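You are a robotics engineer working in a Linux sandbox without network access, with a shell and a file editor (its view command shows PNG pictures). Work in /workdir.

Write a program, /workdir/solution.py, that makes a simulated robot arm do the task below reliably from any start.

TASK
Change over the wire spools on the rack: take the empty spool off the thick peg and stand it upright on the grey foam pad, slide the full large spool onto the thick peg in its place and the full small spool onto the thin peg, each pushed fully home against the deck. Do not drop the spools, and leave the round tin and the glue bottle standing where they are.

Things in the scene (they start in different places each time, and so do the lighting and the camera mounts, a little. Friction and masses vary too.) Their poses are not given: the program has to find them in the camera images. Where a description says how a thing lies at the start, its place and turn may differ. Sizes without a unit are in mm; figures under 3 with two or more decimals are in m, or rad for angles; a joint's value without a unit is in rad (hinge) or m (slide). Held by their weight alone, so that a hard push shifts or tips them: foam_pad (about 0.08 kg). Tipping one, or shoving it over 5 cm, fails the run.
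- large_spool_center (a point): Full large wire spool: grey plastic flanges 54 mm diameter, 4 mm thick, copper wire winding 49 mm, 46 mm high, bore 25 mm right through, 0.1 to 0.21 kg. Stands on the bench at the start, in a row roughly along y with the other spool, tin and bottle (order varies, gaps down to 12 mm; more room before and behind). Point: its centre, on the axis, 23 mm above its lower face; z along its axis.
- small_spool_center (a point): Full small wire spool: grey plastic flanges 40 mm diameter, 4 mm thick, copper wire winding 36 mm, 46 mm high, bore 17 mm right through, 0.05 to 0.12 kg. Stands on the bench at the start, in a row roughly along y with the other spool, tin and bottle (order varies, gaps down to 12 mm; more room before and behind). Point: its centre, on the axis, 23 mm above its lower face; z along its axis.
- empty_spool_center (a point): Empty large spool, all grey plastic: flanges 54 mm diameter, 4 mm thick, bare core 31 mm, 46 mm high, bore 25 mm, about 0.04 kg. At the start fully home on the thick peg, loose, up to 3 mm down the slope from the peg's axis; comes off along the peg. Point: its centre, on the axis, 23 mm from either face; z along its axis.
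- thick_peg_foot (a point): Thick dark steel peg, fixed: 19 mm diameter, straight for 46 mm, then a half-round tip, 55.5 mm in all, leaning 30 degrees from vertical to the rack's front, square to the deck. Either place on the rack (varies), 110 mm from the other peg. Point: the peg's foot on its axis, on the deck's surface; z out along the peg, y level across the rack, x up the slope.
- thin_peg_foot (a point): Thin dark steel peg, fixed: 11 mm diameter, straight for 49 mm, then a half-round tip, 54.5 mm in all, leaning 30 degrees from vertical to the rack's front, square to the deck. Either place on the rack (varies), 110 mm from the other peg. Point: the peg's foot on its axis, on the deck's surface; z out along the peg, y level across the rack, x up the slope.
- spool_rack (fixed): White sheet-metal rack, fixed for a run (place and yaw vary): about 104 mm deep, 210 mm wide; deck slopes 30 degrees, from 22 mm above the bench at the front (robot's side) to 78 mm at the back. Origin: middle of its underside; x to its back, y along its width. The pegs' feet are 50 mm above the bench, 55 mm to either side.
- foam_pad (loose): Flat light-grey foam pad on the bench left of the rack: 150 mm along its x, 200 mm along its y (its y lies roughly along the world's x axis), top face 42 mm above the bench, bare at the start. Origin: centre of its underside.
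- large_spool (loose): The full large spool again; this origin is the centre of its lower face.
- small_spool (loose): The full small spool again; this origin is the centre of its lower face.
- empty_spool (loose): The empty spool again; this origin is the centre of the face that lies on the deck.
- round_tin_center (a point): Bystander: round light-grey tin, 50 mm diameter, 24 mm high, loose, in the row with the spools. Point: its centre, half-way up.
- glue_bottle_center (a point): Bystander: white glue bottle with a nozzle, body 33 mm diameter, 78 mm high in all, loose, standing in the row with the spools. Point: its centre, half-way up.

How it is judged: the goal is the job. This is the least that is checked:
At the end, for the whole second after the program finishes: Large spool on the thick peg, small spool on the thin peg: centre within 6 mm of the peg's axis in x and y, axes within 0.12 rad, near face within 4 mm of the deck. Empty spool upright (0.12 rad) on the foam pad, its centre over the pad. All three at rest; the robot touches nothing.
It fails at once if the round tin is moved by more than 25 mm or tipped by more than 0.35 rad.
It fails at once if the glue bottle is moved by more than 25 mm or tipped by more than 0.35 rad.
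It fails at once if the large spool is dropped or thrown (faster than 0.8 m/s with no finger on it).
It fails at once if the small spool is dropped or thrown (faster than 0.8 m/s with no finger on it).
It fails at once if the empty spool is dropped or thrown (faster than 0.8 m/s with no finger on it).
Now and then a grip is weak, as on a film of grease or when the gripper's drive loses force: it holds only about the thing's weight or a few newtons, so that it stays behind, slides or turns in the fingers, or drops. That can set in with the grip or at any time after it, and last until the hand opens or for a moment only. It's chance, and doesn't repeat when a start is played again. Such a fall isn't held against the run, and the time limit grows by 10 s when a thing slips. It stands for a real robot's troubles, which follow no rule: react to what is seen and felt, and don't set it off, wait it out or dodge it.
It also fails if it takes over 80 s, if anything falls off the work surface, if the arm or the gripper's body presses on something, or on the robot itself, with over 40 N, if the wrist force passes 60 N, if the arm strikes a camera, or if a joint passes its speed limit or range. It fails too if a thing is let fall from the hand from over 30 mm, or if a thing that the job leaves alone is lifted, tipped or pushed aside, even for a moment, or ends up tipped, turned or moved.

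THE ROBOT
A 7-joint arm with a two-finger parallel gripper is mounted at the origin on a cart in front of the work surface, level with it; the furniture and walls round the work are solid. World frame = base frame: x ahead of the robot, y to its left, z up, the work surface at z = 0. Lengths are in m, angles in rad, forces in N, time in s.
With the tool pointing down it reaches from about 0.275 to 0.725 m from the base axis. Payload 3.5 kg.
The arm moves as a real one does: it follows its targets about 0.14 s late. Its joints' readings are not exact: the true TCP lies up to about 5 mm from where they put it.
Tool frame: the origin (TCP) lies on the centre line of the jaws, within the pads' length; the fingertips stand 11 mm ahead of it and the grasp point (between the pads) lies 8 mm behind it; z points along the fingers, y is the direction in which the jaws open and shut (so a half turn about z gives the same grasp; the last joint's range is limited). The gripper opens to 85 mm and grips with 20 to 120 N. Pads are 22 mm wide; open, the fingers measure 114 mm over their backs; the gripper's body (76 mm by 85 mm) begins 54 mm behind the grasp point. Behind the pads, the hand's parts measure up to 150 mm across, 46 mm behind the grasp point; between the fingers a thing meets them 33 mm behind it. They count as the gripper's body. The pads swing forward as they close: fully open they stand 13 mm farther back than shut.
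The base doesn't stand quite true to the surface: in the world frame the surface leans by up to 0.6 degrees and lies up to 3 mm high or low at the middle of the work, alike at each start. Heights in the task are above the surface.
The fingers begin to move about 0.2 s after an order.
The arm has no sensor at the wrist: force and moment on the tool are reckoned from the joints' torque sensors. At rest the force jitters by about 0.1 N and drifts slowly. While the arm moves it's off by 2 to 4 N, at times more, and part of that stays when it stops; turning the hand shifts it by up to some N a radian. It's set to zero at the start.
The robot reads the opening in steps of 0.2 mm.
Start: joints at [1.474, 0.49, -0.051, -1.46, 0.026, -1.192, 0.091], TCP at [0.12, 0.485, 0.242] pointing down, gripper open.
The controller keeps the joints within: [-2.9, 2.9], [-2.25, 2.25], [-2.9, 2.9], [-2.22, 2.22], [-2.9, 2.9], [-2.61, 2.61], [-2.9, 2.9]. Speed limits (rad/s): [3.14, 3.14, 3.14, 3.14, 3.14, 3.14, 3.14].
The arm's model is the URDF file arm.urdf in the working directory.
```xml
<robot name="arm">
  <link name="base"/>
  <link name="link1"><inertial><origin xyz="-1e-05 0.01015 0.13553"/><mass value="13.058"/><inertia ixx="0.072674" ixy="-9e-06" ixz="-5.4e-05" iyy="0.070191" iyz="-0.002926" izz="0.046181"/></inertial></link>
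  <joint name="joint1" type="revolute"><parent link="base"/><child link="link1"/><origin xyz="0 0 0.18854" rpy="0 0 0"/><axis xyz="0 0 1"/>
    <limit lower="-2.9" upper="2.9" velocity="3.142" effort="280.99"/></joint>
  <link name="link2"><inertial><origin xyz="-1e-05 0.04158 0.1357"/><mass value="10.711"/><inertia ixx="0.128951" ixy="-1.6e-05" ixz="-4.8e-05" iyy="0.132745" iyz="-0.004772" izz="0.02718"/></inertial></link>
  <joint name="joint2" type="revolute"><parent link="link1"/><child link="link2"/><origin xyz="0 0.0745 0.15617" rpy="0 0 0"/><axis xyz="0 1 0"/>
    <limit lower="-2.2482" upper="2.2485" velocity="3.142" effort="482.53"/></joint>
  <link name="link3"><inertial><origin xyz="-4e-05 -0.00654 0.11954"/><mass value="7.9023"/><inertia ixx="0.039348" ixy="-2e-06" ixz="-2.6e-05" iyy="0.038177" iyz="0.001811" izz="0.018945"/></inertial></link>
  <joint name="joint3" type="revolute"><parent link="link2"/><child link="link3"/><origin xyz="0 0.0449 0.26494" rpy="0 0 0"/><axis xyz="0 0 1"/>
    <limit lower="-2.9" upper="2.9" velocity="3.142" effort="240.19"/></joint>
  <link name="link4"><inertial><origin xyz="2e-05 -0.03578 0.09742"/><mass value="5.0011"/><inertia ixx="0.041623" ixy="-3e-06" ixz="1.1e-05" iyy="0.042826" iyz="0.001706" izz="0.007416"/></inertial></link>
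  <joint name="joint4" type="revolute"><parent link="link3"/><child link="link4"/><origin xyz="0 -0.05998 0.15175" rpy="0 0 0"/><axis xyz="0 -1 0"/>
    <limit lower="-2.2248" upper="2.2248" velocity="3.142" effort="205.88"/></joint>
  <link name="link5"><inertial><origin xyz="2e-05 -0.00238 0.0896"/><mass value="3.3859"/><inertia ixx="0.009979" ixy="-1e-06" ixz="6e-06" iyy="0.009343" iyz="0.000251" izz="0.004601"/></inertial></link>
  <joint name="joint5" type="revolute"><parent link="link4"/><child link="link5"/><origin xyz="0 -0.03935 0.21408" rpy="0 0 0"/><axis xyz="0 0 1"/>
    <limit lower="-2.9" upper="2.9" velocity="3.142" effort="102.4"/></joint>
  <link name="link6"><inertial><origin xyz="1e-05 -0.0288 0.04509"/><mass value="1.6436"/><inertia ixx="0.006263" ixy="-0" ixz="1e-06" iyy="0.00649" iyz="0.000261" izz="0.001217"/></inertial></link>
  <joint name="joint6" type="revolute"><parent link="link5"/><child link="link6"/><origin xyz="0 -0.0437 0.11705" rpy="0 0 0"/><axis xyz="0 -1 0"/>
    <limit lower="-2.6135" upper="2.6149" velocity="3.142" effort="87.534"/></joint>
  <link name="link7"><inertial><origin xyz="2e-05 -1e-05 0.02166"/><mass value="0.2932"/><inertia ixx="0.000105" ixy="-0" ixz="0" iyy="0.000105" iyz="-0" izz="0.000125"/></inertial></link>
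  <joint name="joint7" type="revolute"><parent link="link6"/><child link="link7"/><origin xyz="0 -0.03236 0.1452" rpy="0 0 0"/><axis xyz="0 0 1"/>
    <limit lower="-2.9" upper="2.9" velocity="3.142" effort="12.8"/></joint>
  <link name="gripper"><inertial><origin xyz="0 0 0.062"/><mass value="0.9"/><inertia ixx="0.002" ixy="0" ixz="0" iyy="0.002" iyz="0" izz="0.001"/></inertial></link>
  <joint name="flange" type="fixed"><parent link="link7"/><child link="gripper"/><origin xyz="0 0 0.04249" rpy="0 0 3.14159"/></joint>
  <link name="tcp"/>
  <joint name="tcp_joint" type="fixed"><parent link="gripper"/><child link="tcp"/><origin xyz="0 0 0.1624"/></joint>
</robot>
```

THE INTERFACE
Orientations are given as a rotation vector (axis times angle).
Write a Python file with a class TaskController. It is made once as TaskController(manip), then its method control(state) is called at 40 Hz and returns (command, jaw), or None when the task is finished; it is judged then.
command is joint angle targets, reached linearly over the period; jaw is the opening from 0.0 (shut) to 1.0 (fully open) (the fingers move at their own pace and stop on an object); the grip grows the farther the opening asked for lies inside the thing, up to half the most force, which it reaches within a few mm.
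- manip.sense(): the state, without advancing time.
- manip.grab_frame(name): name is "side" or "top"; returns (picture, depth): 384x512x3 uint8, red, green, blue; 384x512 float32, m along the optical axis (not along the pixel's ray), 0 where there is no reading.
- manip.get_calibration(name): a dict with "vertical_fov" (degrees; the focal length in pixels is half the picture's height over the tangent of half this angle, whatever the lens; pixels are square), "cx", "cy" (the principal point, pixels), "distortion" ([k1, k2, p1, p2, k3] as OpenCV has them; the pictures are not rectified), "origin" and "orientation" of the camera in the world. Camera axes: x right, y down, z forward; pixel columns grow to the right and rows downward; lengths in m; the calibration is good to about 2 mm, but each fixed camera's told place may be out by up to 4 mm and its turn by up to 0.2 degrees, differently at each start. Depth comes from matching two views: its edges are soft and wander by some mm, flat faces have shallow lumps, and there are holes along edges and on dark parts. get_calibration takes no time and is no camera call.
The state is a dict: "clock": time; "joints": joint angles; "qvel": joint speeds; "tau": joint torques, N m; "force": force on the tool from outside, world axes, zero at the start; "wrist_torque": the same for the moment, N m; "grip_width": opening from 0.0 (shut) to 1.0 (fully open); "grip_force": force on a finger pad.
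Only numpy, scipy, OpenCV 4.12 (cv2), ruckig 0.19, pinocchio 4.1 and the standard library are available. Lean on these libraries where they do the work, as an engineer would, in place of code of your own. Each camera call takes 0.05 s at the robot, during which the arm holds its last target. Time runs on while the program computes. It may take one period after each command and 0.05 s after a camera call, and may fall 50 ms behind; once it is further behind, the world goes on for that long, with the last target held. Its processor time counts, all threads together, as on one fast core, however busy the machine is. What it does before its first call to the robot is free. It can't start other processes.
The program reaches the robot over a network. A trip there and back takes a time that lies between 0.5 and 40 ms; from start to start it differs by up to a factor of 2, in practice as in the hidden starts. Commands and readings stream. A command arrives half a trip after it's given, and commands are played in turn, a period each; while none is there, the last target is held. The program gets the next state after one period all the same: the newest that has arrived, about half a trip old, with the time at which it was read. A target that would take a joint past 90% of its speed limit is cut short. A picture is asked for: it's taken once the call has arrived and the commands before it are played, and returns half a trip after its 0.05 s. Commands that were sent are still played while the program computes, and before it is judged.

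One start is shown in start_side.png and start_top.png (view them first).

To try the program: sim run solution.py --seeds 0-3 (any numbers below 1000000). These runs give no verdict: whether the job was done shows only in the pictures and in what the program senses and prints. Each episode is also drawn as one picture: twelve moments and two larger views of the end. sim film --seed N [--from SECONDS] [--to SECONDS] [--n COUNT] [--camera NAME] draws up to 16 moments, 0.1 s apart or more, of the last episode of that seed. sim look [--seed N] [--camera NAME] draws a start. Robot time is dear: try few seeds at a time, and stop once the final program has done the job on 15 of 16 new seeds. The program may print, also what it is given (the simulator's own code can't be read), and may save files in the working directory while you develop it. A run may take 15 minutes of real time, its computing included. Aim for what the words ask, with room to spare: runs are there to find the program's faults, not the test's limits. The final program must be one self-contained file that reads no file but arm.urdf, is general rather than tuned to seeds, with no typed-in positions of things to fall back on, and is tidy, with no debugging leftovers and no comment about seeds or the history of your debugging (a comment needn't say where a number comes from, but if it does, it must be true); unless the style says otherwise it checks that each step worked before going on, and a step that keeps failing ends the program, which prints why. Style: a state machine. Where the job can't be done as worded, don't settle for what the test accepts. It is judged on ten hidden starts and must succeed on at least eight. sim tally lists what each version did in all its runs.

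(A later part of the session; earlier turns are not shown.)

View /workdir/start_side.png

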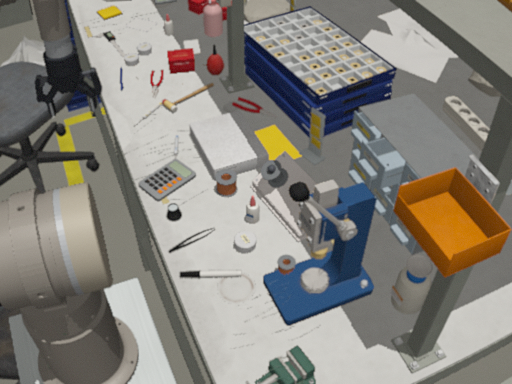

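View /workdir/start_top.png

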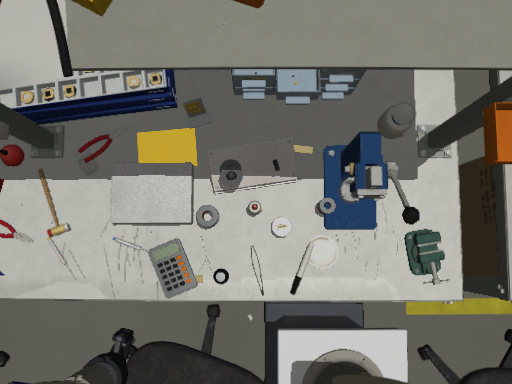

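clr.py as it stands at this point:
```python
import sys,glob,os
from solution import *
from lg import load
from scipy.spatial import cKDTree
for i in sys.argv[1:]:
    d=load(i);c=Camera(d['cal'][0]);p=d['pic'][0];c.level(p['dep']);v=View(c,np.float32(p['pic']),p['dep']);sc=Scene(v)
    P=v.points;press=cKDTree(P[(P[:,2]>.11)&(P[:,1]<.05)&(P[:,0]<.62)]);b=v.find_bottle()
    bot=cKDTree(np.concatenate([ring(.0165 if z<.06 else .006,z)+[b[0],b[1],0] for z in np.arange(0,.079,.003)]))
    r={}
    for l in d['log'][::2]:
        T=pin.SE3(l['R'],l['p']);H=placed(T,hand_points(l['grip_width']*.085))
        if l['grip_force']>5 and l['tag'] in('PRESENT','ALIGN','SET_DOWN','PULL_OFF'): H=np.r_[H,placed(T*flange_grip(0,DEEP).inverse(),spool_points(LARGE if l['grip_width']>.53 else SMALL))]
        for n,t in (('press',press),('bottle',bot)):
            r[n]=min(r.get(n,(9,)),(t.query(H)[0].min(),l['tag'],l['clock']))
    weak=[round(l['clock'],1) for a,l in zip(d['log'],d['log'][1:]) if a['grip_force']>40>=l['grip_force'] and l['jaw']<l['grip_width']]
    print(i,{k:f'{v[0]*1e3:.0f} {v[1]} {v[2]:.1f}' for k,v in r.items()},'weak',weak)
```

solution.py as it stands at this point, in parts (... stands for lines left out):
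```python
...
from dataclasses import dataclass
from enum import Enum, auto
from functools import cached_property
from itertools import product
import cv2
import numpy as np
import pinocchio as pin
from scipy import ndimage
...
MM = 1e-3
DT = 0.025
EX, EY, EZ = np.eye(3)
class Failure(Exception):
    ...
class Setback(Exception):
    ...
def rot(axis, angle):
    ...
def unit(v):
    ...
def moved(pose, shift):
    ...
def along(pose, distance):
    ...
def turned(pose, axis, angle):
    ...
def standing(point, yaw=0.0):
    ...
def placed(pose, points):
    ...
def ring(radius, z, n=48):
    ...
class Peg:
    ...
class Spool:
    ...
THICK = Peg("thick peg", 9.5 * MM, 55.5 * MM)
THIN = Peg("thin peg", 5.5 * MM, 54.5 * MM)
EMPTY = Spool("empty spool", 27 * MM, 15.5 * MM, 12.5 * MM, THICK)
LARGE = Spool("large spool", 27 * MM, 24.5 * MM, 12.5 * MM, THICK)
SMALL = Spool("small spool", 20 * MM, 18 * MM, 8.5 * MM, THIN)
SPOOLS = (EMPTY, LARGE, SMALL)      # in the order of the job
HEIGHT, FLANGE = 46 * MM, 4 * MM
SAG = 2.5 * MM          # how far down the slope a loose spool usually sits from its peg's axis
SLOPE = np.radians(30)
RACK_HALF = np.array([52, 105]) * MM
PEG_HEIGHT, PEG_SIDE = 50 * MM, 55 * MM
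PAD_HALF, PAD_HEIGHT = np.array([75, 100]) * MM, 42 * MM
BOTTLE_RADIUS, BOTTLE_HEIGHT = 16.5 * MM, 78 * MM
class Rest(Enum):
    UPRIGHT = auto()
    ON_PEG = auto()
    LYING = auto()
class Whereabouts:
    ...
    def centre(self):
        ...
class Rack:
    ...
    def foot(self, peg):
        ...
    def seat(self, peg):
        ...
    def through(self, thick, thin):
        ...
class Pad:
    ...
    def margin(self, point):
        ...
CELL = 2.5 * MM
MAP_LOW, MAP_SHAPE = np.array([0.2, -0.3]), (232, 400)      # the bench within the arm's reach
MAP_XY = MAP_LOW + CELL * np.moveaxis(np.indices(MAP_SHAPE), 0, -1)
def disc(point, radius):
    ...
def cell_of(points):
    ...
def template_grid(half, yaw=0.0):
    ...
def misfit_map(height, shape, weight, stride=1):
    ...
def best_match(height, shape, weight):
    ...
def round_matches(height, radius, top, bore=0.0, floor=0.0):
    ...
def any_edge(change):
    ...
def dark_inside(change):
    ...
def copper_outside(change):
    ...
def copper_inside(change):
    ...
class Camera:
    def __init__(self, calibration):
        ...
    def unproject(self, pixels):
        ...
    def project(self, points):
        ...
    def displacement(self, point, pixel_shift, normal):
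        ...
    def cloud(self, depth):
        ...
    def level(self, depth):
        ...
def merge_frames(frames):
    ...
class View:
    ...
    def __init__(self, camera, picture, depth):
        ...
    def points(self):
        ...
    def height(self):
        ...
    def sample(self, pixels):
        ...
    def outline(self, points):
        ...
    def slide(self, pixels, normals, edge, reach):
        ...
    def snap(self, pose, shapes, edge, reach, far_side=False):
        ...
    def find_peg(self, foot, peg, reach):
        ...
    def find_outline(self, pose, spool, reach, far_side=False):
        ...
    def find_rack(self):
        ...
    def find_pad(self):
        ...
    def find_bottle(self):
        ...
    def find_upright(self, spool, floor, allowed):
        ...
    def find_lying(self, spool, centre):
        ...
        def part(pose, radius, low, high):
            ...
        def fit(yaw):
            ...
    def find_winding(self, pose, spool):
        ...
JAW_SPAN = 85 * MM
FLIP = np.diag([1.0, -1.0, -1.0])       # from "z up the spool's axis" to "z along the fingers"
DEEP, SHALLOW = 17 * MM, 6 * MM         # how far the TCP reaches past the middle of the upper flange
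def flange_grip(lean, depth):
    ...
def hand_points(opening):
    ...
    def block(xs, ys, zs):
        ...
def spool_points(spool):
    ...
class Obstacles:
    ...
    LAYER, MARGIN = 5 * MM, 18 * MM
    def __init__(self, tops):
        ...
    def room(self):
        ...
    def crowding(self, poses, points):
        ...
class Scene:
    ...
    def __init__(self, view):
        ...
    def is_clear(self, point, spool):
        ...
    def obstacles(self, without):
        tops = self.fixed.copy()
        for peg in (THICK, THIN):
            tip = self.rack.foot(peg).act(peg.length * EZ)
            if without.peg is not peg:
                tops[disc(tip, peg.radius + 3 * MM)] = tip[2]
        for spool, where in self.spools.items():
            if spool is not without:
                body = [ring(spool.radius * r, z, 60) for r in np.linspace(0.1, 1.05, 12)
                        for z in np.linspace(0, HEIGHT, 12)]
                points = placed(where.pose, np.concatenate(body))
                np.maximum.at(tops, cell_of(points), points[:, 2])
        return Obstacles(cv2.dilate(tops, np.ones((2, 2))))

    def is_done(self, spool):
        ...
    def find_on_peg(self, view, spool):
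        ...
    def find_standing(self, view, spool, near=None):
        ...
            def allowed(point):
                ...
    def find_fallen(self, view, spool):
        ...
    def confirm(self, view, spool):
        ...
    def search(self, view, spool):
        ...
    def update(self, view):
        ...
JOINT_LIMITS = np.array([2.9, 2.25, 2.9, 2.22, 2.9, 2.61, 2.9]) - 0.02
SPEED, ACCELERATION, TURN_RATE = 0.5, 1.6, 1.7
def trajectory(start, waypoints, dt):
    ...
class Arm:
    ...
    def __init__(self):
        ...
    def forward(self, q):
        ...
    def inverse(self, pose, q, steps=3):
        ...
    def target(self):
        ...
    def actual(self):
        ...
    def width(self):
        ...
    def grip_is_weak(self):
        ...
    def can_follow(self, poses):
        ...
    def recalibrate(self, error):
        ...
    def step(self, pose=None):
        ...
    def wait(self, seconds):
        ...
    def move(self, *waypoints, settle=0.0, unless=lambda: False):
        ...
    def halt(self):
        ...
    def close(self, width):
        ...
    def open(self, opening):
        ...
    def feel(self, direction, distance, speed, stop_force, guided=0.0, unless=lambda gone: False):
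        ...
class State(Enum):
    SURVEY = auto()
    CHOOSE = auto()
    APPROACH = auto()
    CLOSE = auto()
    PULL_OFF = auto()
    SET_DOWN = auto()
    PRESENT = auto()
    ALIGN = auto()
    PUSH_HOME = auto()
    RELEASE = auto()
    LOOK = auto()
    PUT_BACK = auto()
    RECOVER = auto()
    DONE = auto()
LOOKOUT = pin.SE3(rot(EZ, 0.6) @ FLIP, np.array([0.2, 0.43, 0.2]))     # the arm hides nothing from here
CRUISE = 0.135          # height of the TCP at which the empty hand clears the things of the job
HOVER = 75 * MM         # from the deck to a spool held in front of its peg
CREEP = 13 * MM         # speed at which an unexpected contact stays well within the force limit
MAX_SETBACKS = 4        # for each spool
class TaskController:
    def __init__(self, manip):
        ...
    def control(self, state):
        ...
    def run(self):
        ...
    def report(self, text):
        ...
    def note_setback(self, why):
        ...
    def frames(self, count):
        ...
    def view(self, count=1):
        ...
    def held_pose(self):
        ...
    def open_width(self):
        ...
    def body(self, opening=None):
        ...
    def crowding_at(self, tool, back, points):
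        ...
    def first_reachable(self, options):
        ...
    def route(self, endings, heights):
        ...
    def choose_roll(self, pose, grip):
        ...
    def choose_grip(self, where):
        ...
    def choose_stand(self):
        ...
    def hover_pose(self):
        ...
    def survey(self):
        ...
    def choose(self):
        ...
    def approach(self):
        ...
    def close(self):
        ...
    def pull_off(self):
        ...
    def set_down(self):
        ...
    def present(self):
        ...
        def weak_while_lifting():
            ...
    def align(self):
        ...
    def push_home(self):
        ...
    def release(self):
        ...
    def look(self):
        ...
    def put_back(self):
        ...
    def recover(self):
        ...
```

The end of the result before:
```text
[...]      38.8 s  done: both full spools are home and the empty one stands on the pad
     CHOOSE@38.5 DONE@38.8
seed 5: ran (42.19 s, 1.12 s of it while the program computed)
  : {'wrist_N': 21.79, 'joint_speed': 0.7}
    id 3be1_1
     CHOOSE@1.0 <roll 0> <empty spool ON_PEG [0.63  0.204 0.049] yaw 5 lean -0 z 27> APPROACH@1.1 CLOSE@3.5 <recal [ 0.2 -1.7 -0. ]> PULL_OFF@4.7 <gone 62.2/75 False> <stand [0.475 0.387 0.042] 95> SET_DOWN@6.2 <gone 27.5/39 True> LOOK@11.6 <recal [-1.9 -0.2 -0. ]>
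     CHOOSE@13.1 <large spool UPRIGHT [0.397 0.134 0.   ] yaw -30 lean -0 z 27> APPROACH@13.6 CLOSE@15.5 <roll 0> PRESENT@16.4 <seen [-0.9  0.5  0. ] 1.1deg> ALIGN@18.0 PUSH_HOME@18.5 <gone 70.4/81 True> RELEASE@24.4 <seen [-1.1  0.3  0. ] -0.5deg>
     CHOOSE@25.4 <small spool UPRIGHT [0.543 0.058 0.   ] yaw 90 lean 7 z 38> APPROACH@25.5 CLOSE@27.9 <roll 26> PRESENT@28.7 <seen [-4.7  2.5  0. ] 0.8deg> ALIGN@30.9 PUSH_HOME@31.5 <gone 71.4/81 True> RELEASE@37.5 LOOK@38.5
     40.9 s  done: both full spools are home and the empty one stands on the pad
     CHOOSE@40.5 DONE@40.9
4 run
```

```bash
cd /workdir; python3 - <<'E'
s=open('solution.py').read()
s=s.replace('''            if without.peg is not peg:
                tops[disc(tip, peg.radius + 3 * MM)] = tip[2]
''','''            tops[disc(tip, peg.radius)] = tip[2]
''')
open('solution.py','w').write(s)
E
python3 clr.py 03a8_1 8798_1 d305_1 3be1_1
cat > inj.py <<'E'

_Dev = TaskController
class TaskController(_Dev):
    def __init__(s,m):
        super().__init__(m); s.todo=list(PLAN[s.id[:4]])
    def take(s,what):
        for t in s.todo:
            if t[0]==what and s.spool.name.startswith(t[1]): s.todo.remove(t); s.line+=f' [[{t}]]'; return t
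    def topple(s,t):
        arm=s.arm; free=s.obstacles.room>0.055; r=np.linalg.norm(MAP_XY,axis=-1); free&=(r>.42)&(r<.62)&(MAP_XY[...,0]>.37)
        spots=sorted(MAP_XY[::8,::8][free[::8,::8]],key=lambda p:np.linalg.norm(p-t[2]))[:12]; fl=0
        if len(t)>4: spots=[s.scene.pad.pose.translation[:2]-.01]; fl=.042
        opts=[]
        for xy,az in product(spots,np.radians(np.arange(-180,180,20))):
            P=along(pin.SE3(rot(EZ,az)@rot(EY,np.radians(t[3])),np.r_[xy,fl+.043]),-.023)*s.grip
            opts.append((s.crowding_at(P,.1*EZ,hand_points(.08))+3*np.linalg.norm(xy-t[2]),[moved(P,.1*EZ),P],P))
        P=s.first_reachable(opts)
        yield from arm.move(*s.route([[moved(P,.1*EZ),P]],[.14,.17]),settle=.3)
        yield from arm.open(s.open_width)
        yield from arm.move(moved(P,.08*EZ))
        raise Setback('toppled on purpose')
    def present(s):
        t=s.take('topple')
        if t: yield from s.topple(t)
        return (yield from super().present())
    def set_down(s):
        t=s.take('topple')
        if t: yield from s.topple(t)
        return (yield from super().set_down())
    def align(s):
        if s.take('regrip'): return State.SET_DOWN
        r=yield from super().align()
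        t=s.take('aim')
        if t:
            s.grip=moved(s.grip,np.array(t[2])*MM)
            yield from s.arm.move(along(s.foot,HOVER-3*MM)*s.grip,settle=.15)
        return r
    def release(s):
        if s.take('repush'): s.scene.pushed_home.discard(s.spool)
        return (yield from super().release())
E
cat > goi.sh <<'E'
(cat solution.py dev.py; echo "PLAN=$2"; cat inj.py) > x.py; sim run x.py --seeds $1 | grep -v -e drawn -e 'printed:' -e SURVEY@0.0$ | sed 's/peaks (.*limit)//'
E
sh goi.sh 0-3 "{'d651':[('topple','large',(.48,.22),62)],'94be':[('topple','small',(.44,.2),58)],'935c':[('topple','empty',(.5,.4),62,1)],'9eb2':[('aim','large',(6,3,0)),('repush','large'),('regrip','small'),('aim','small',(-4,3,0))]}"
```

```text
03a8_1 {'press': '19 PRESENT 20.2', 'bottle': '32 PRESENT 20.8'} weak [18.0]
8798_1 {'press': '14 PUSH_HOME 32.9', 'bottle': '58 SET_DOWN 11.6'} weak []
d305_1 {'press': '19 LOOK 36.7', 'bottle': '28 CLOSE 26.8'} weak [7.0]
3be1_1 {'press': '15 PRESENT 30.8', 'bottle': '22 CLOSE 15.9'} weak []
seed 0: ran (42.18 s, 2.23 s of it while the program computed)
  : {'wrist_N': 38.57, 'joint_speed': 0.6}
    id d651_1
      4.9 s  setback in PUT_BACK (empty spool): the grip is weak
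     CHOOSE@1.2 <roll 0> <empty spool ON_PEG [0.644 0.094 0.048] yaw -0 lean -0 z 27> APPROACH@1.2 CLOSE@4.1 PUT_BACK@4.9 CLOSE@5.5 <recal [-0.  -2.2 -0. ]> PULL_OFF@6.6 <gone 63.0/75 False> <stand [0.52  0.442 0.042] 90> SET_DOWN@8.1 <gone 29.9/39 True> LOOK@13.7 <recal [ 1.9 -0.   0. ]>
     18.4 s  setback in PUT_BACK (large spool): the grip is weak
     24.9 s  setback in PRESENT (large spool): toppled on purpose
     CHOOSE@15.2 <large spool UPRIGHT [0.489 0.274 0.   ] yaw -0 lean -0 z 27> APPROACH@15.7 CLOSE@17.6 PUT_BACK@18.4 CLOSE@19.0 [[('topple', 'large', (0.48, 0.22), 62)]] PRESENT@19.8
     RECOVER@24.9 LOOK@25.5
     30.8 s  setback in CLOSE (large spool): the fingers did not close on the spool
     CHOOSE@27.9 <large spool UPRIGHT [0.362 0.237 0.   ] yaw -0 lean -0 z 27> APPROACH@28.4 CLOSE@30.0
     RECOVER@30.8 LOOK@31.7
     35.9 s  setback in CLOSE (large spool): the fingers did not close on the spool
     CHOOSE@33.1 <large spool UPRIGHT [0.363 0.236 0.   ] yaw -0 lean -0 z 27> APPROACH@33.5 CLOSE@35.0
     RECOVER@35.9 LOOK@36.8
     40.9 s  giving up in CLOSE: the fingers did not close on the spool (after 4 setbacks already)
     CHOOSE@38.1 <large spool UPRIGHT [0.364 0.234 0.   ] yaw -0 lean -0 z 27> APPROACH@38.5 CLOSE@40.0
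seed 1: stopped at 29.42 s: the arm or the gripper's body pressed on something with over 40 N (arm wrist2 on the_hand_press_c0) (29.42 s, 1.71 s of it while the program computed)
  : {'wrist_N': 25.84, 'joint_speed': 0.72}
    id 94be_2
     CHOOSE@1.3 <roll 0> <empty spool ON_PEG [0.53  0.291 0.049] yaw 9 lean -0 z 27> APPROACH@1.3 CLOSE@3.5 <recal [-0.4  2.7  0. ]> PULL_OFF@4.6 <gone 63.1/75 False> <stand [0.466 0.466 0.042] 99> SET_DOWN@6.1 <gone 26.3/39 True> LOOK@11.5 <recal [-3.7 -0.6 -0. ]>
     CHOOSE@13.0 <large spool UPRIGHT [0.401 0.149 0.   ] yaw 15 lean -0 z 27> APPROACH@13.5 CLOSE@15.4 <roll 0> PRESENT@16.2 <seen [-0.8  0.   0. ] 0.1deg> ALIGN@17.8 PUSH_HOME@18.3 <gone 69.3/81 True> RELEASE@24.0 <seen [-1.8 -0.2  0. ] 0.2deg>
seed 2: ran (57.61 s, 2.17 s of it while the program computed)
  : {'wrist_N': 24.01, 'joint_speed': 0.54}
    id 935c_1
     11.8 s  setback in SET_DOWN (empty spool): toppled on purpose
     CHOOSE@1.3 <roll 0> <empty spool ON_PEG [0.636 0.105 0.048] yaw 1 lean -0 z 27> APPROACH@1.3 CLOSE@4.1 <recal [ 0.  -1.5 -0. ]> PULL_OFF@5.2 <gone 62.2/75 False> [[('topple', 'empty', (0.5, 0.4), 62, 1)]] SET_DOWN@6.8
     RECOVER@11.8 LOOK@11.9
     CHOOSE@15.8 <empty spool LYING [0.486 0.437 0.069] yaw -0 lean 45 z 40> APPROACH@16.5 CLOSE@19.9 <stand [0.48  0.432 0.042] -180> SET_DOWN@20.8 <gone 33.9/39 True> LOOK@28.7 <recal [-0.   0.8 -0. ]>
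     CHOOSE@30.1 <large spool UPRIGHT [0.491 0.27  0.   ] yaw -0 lean -0 z 27> APPROACH@30.6 CLOSE@32.4 <roll 0> PRESENT@33.2 <seen [-0.6 -0.1  0. ] 0.4deg> ALIGN@34.8 PUSH_HOME@35.2 <gone 69.9/81 True> RELEASE@41.1 <seen [-1.4 -0.1  0. ] -0.2deg>
     CHOOSE@42.1 <small spool UPRIGHT [0.423 0.316 0.   ] yaw 60 lean -0 z 27> APPROACH@42.2 CLOSE@44.0 <roll 0> PRESENT@44.9 <seen [ 0.5 -0.1  0. ] -0.3deg> ALIGN@46.9 PUSH_HOME@47.3 <gone 69.5/81 True> RELEASE@53.1 LOOK@54.0
     56.3 s  done: both full spools are home and the empty one stands on the pad
     CHOOSE@55.9 DONE@56.3
seed 3: ran (57.43 s, 1.67 s of it while the program computed)
  : {'wrist_N': 25.74, 'joint_speed': 0.62}
    id 9eb2_1
     CHOOSE@1.2 <roll 26> <empty spool ON_PEG [0.637 0.097 0.048] yaw 33 lean -0 z 27> APPROACH@1.2 CLOSE@4.1 <recal [ 1.2 -1.9  0.5]> PULL_OFF@5.2 <gone 62.2/75 False> <stand [0.49  0.427 0.042] 123> SET_DOWN@6.7 <gone 26.4/39 True> LOOK@12.1 <recal [-3.1 -2.  -0. ]>
     CHOOSE@14.1 <large spool UPRIGHT [0.467 0.274 0.   ] yaw 15 lean -0 z 27> APPROACH@14.5 CLOSE@16.3 <roll 26> PRESENT@17.1 <seen [-2.1  0.1  0. ] 0.7deg> ALIGN@18.8 [[('aim', 'large', (6, 3, 0))]] PUSH_HOME@19.6 <gone 71.2/81 True> [[('repush', 'large')]] RELEASE@25.6 <seen [-0.8 -0.   0. ] -0.5deg>
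     CHOOSE@26.6 <roll 26> <large spool ON_PEG [0.637 0.097 0.048] yaw 33 lean -0 z 38> APPROACH@26.7 CLOSE@27.6 PUSH_HOME@28.7 <gone 2.2/11 True> RELEASE@29.4 <seen [-0.8  0.1  0. ] -0.4deg>
     CHOOSE@30.4 <small spool UPRIGHT [0.468 0.079 0.   ] yaw 60 lean -0 z 27> APPROACH@30.5 CLOSE@31.9 <roll 0> PRESENT@32.7 [[('regrip', 'small')]] <stand [0.475 0.1   0.   ] 11> SET_DOWN@34.6 <gone 29.3/39 True> LOOK@39.3 <recal [ 0.2 -1.3  0. ]>
     CHOOSE@41.3 <small spool UPRIGHT [0.478 0.099 0.   ] yaw 30 lean -0 z 27> APPROACH@41.7 CLOSE@43.9 <roll 0> PRESENT@44.7 <seen [-1.8  1.   0. ] 0.5deg> ALIGN@46.1 [[('aim', 'small', (-4, 3, 0))]] PUSH_HOME@46.9 <gone 71.3/81 True> RELEASE@52.9 LOOK@53.9
     56.1 s  done: both full spools are home and the empty one stands on the pad
     CHOOSE@55.7 DONE@56.1
4 run
```

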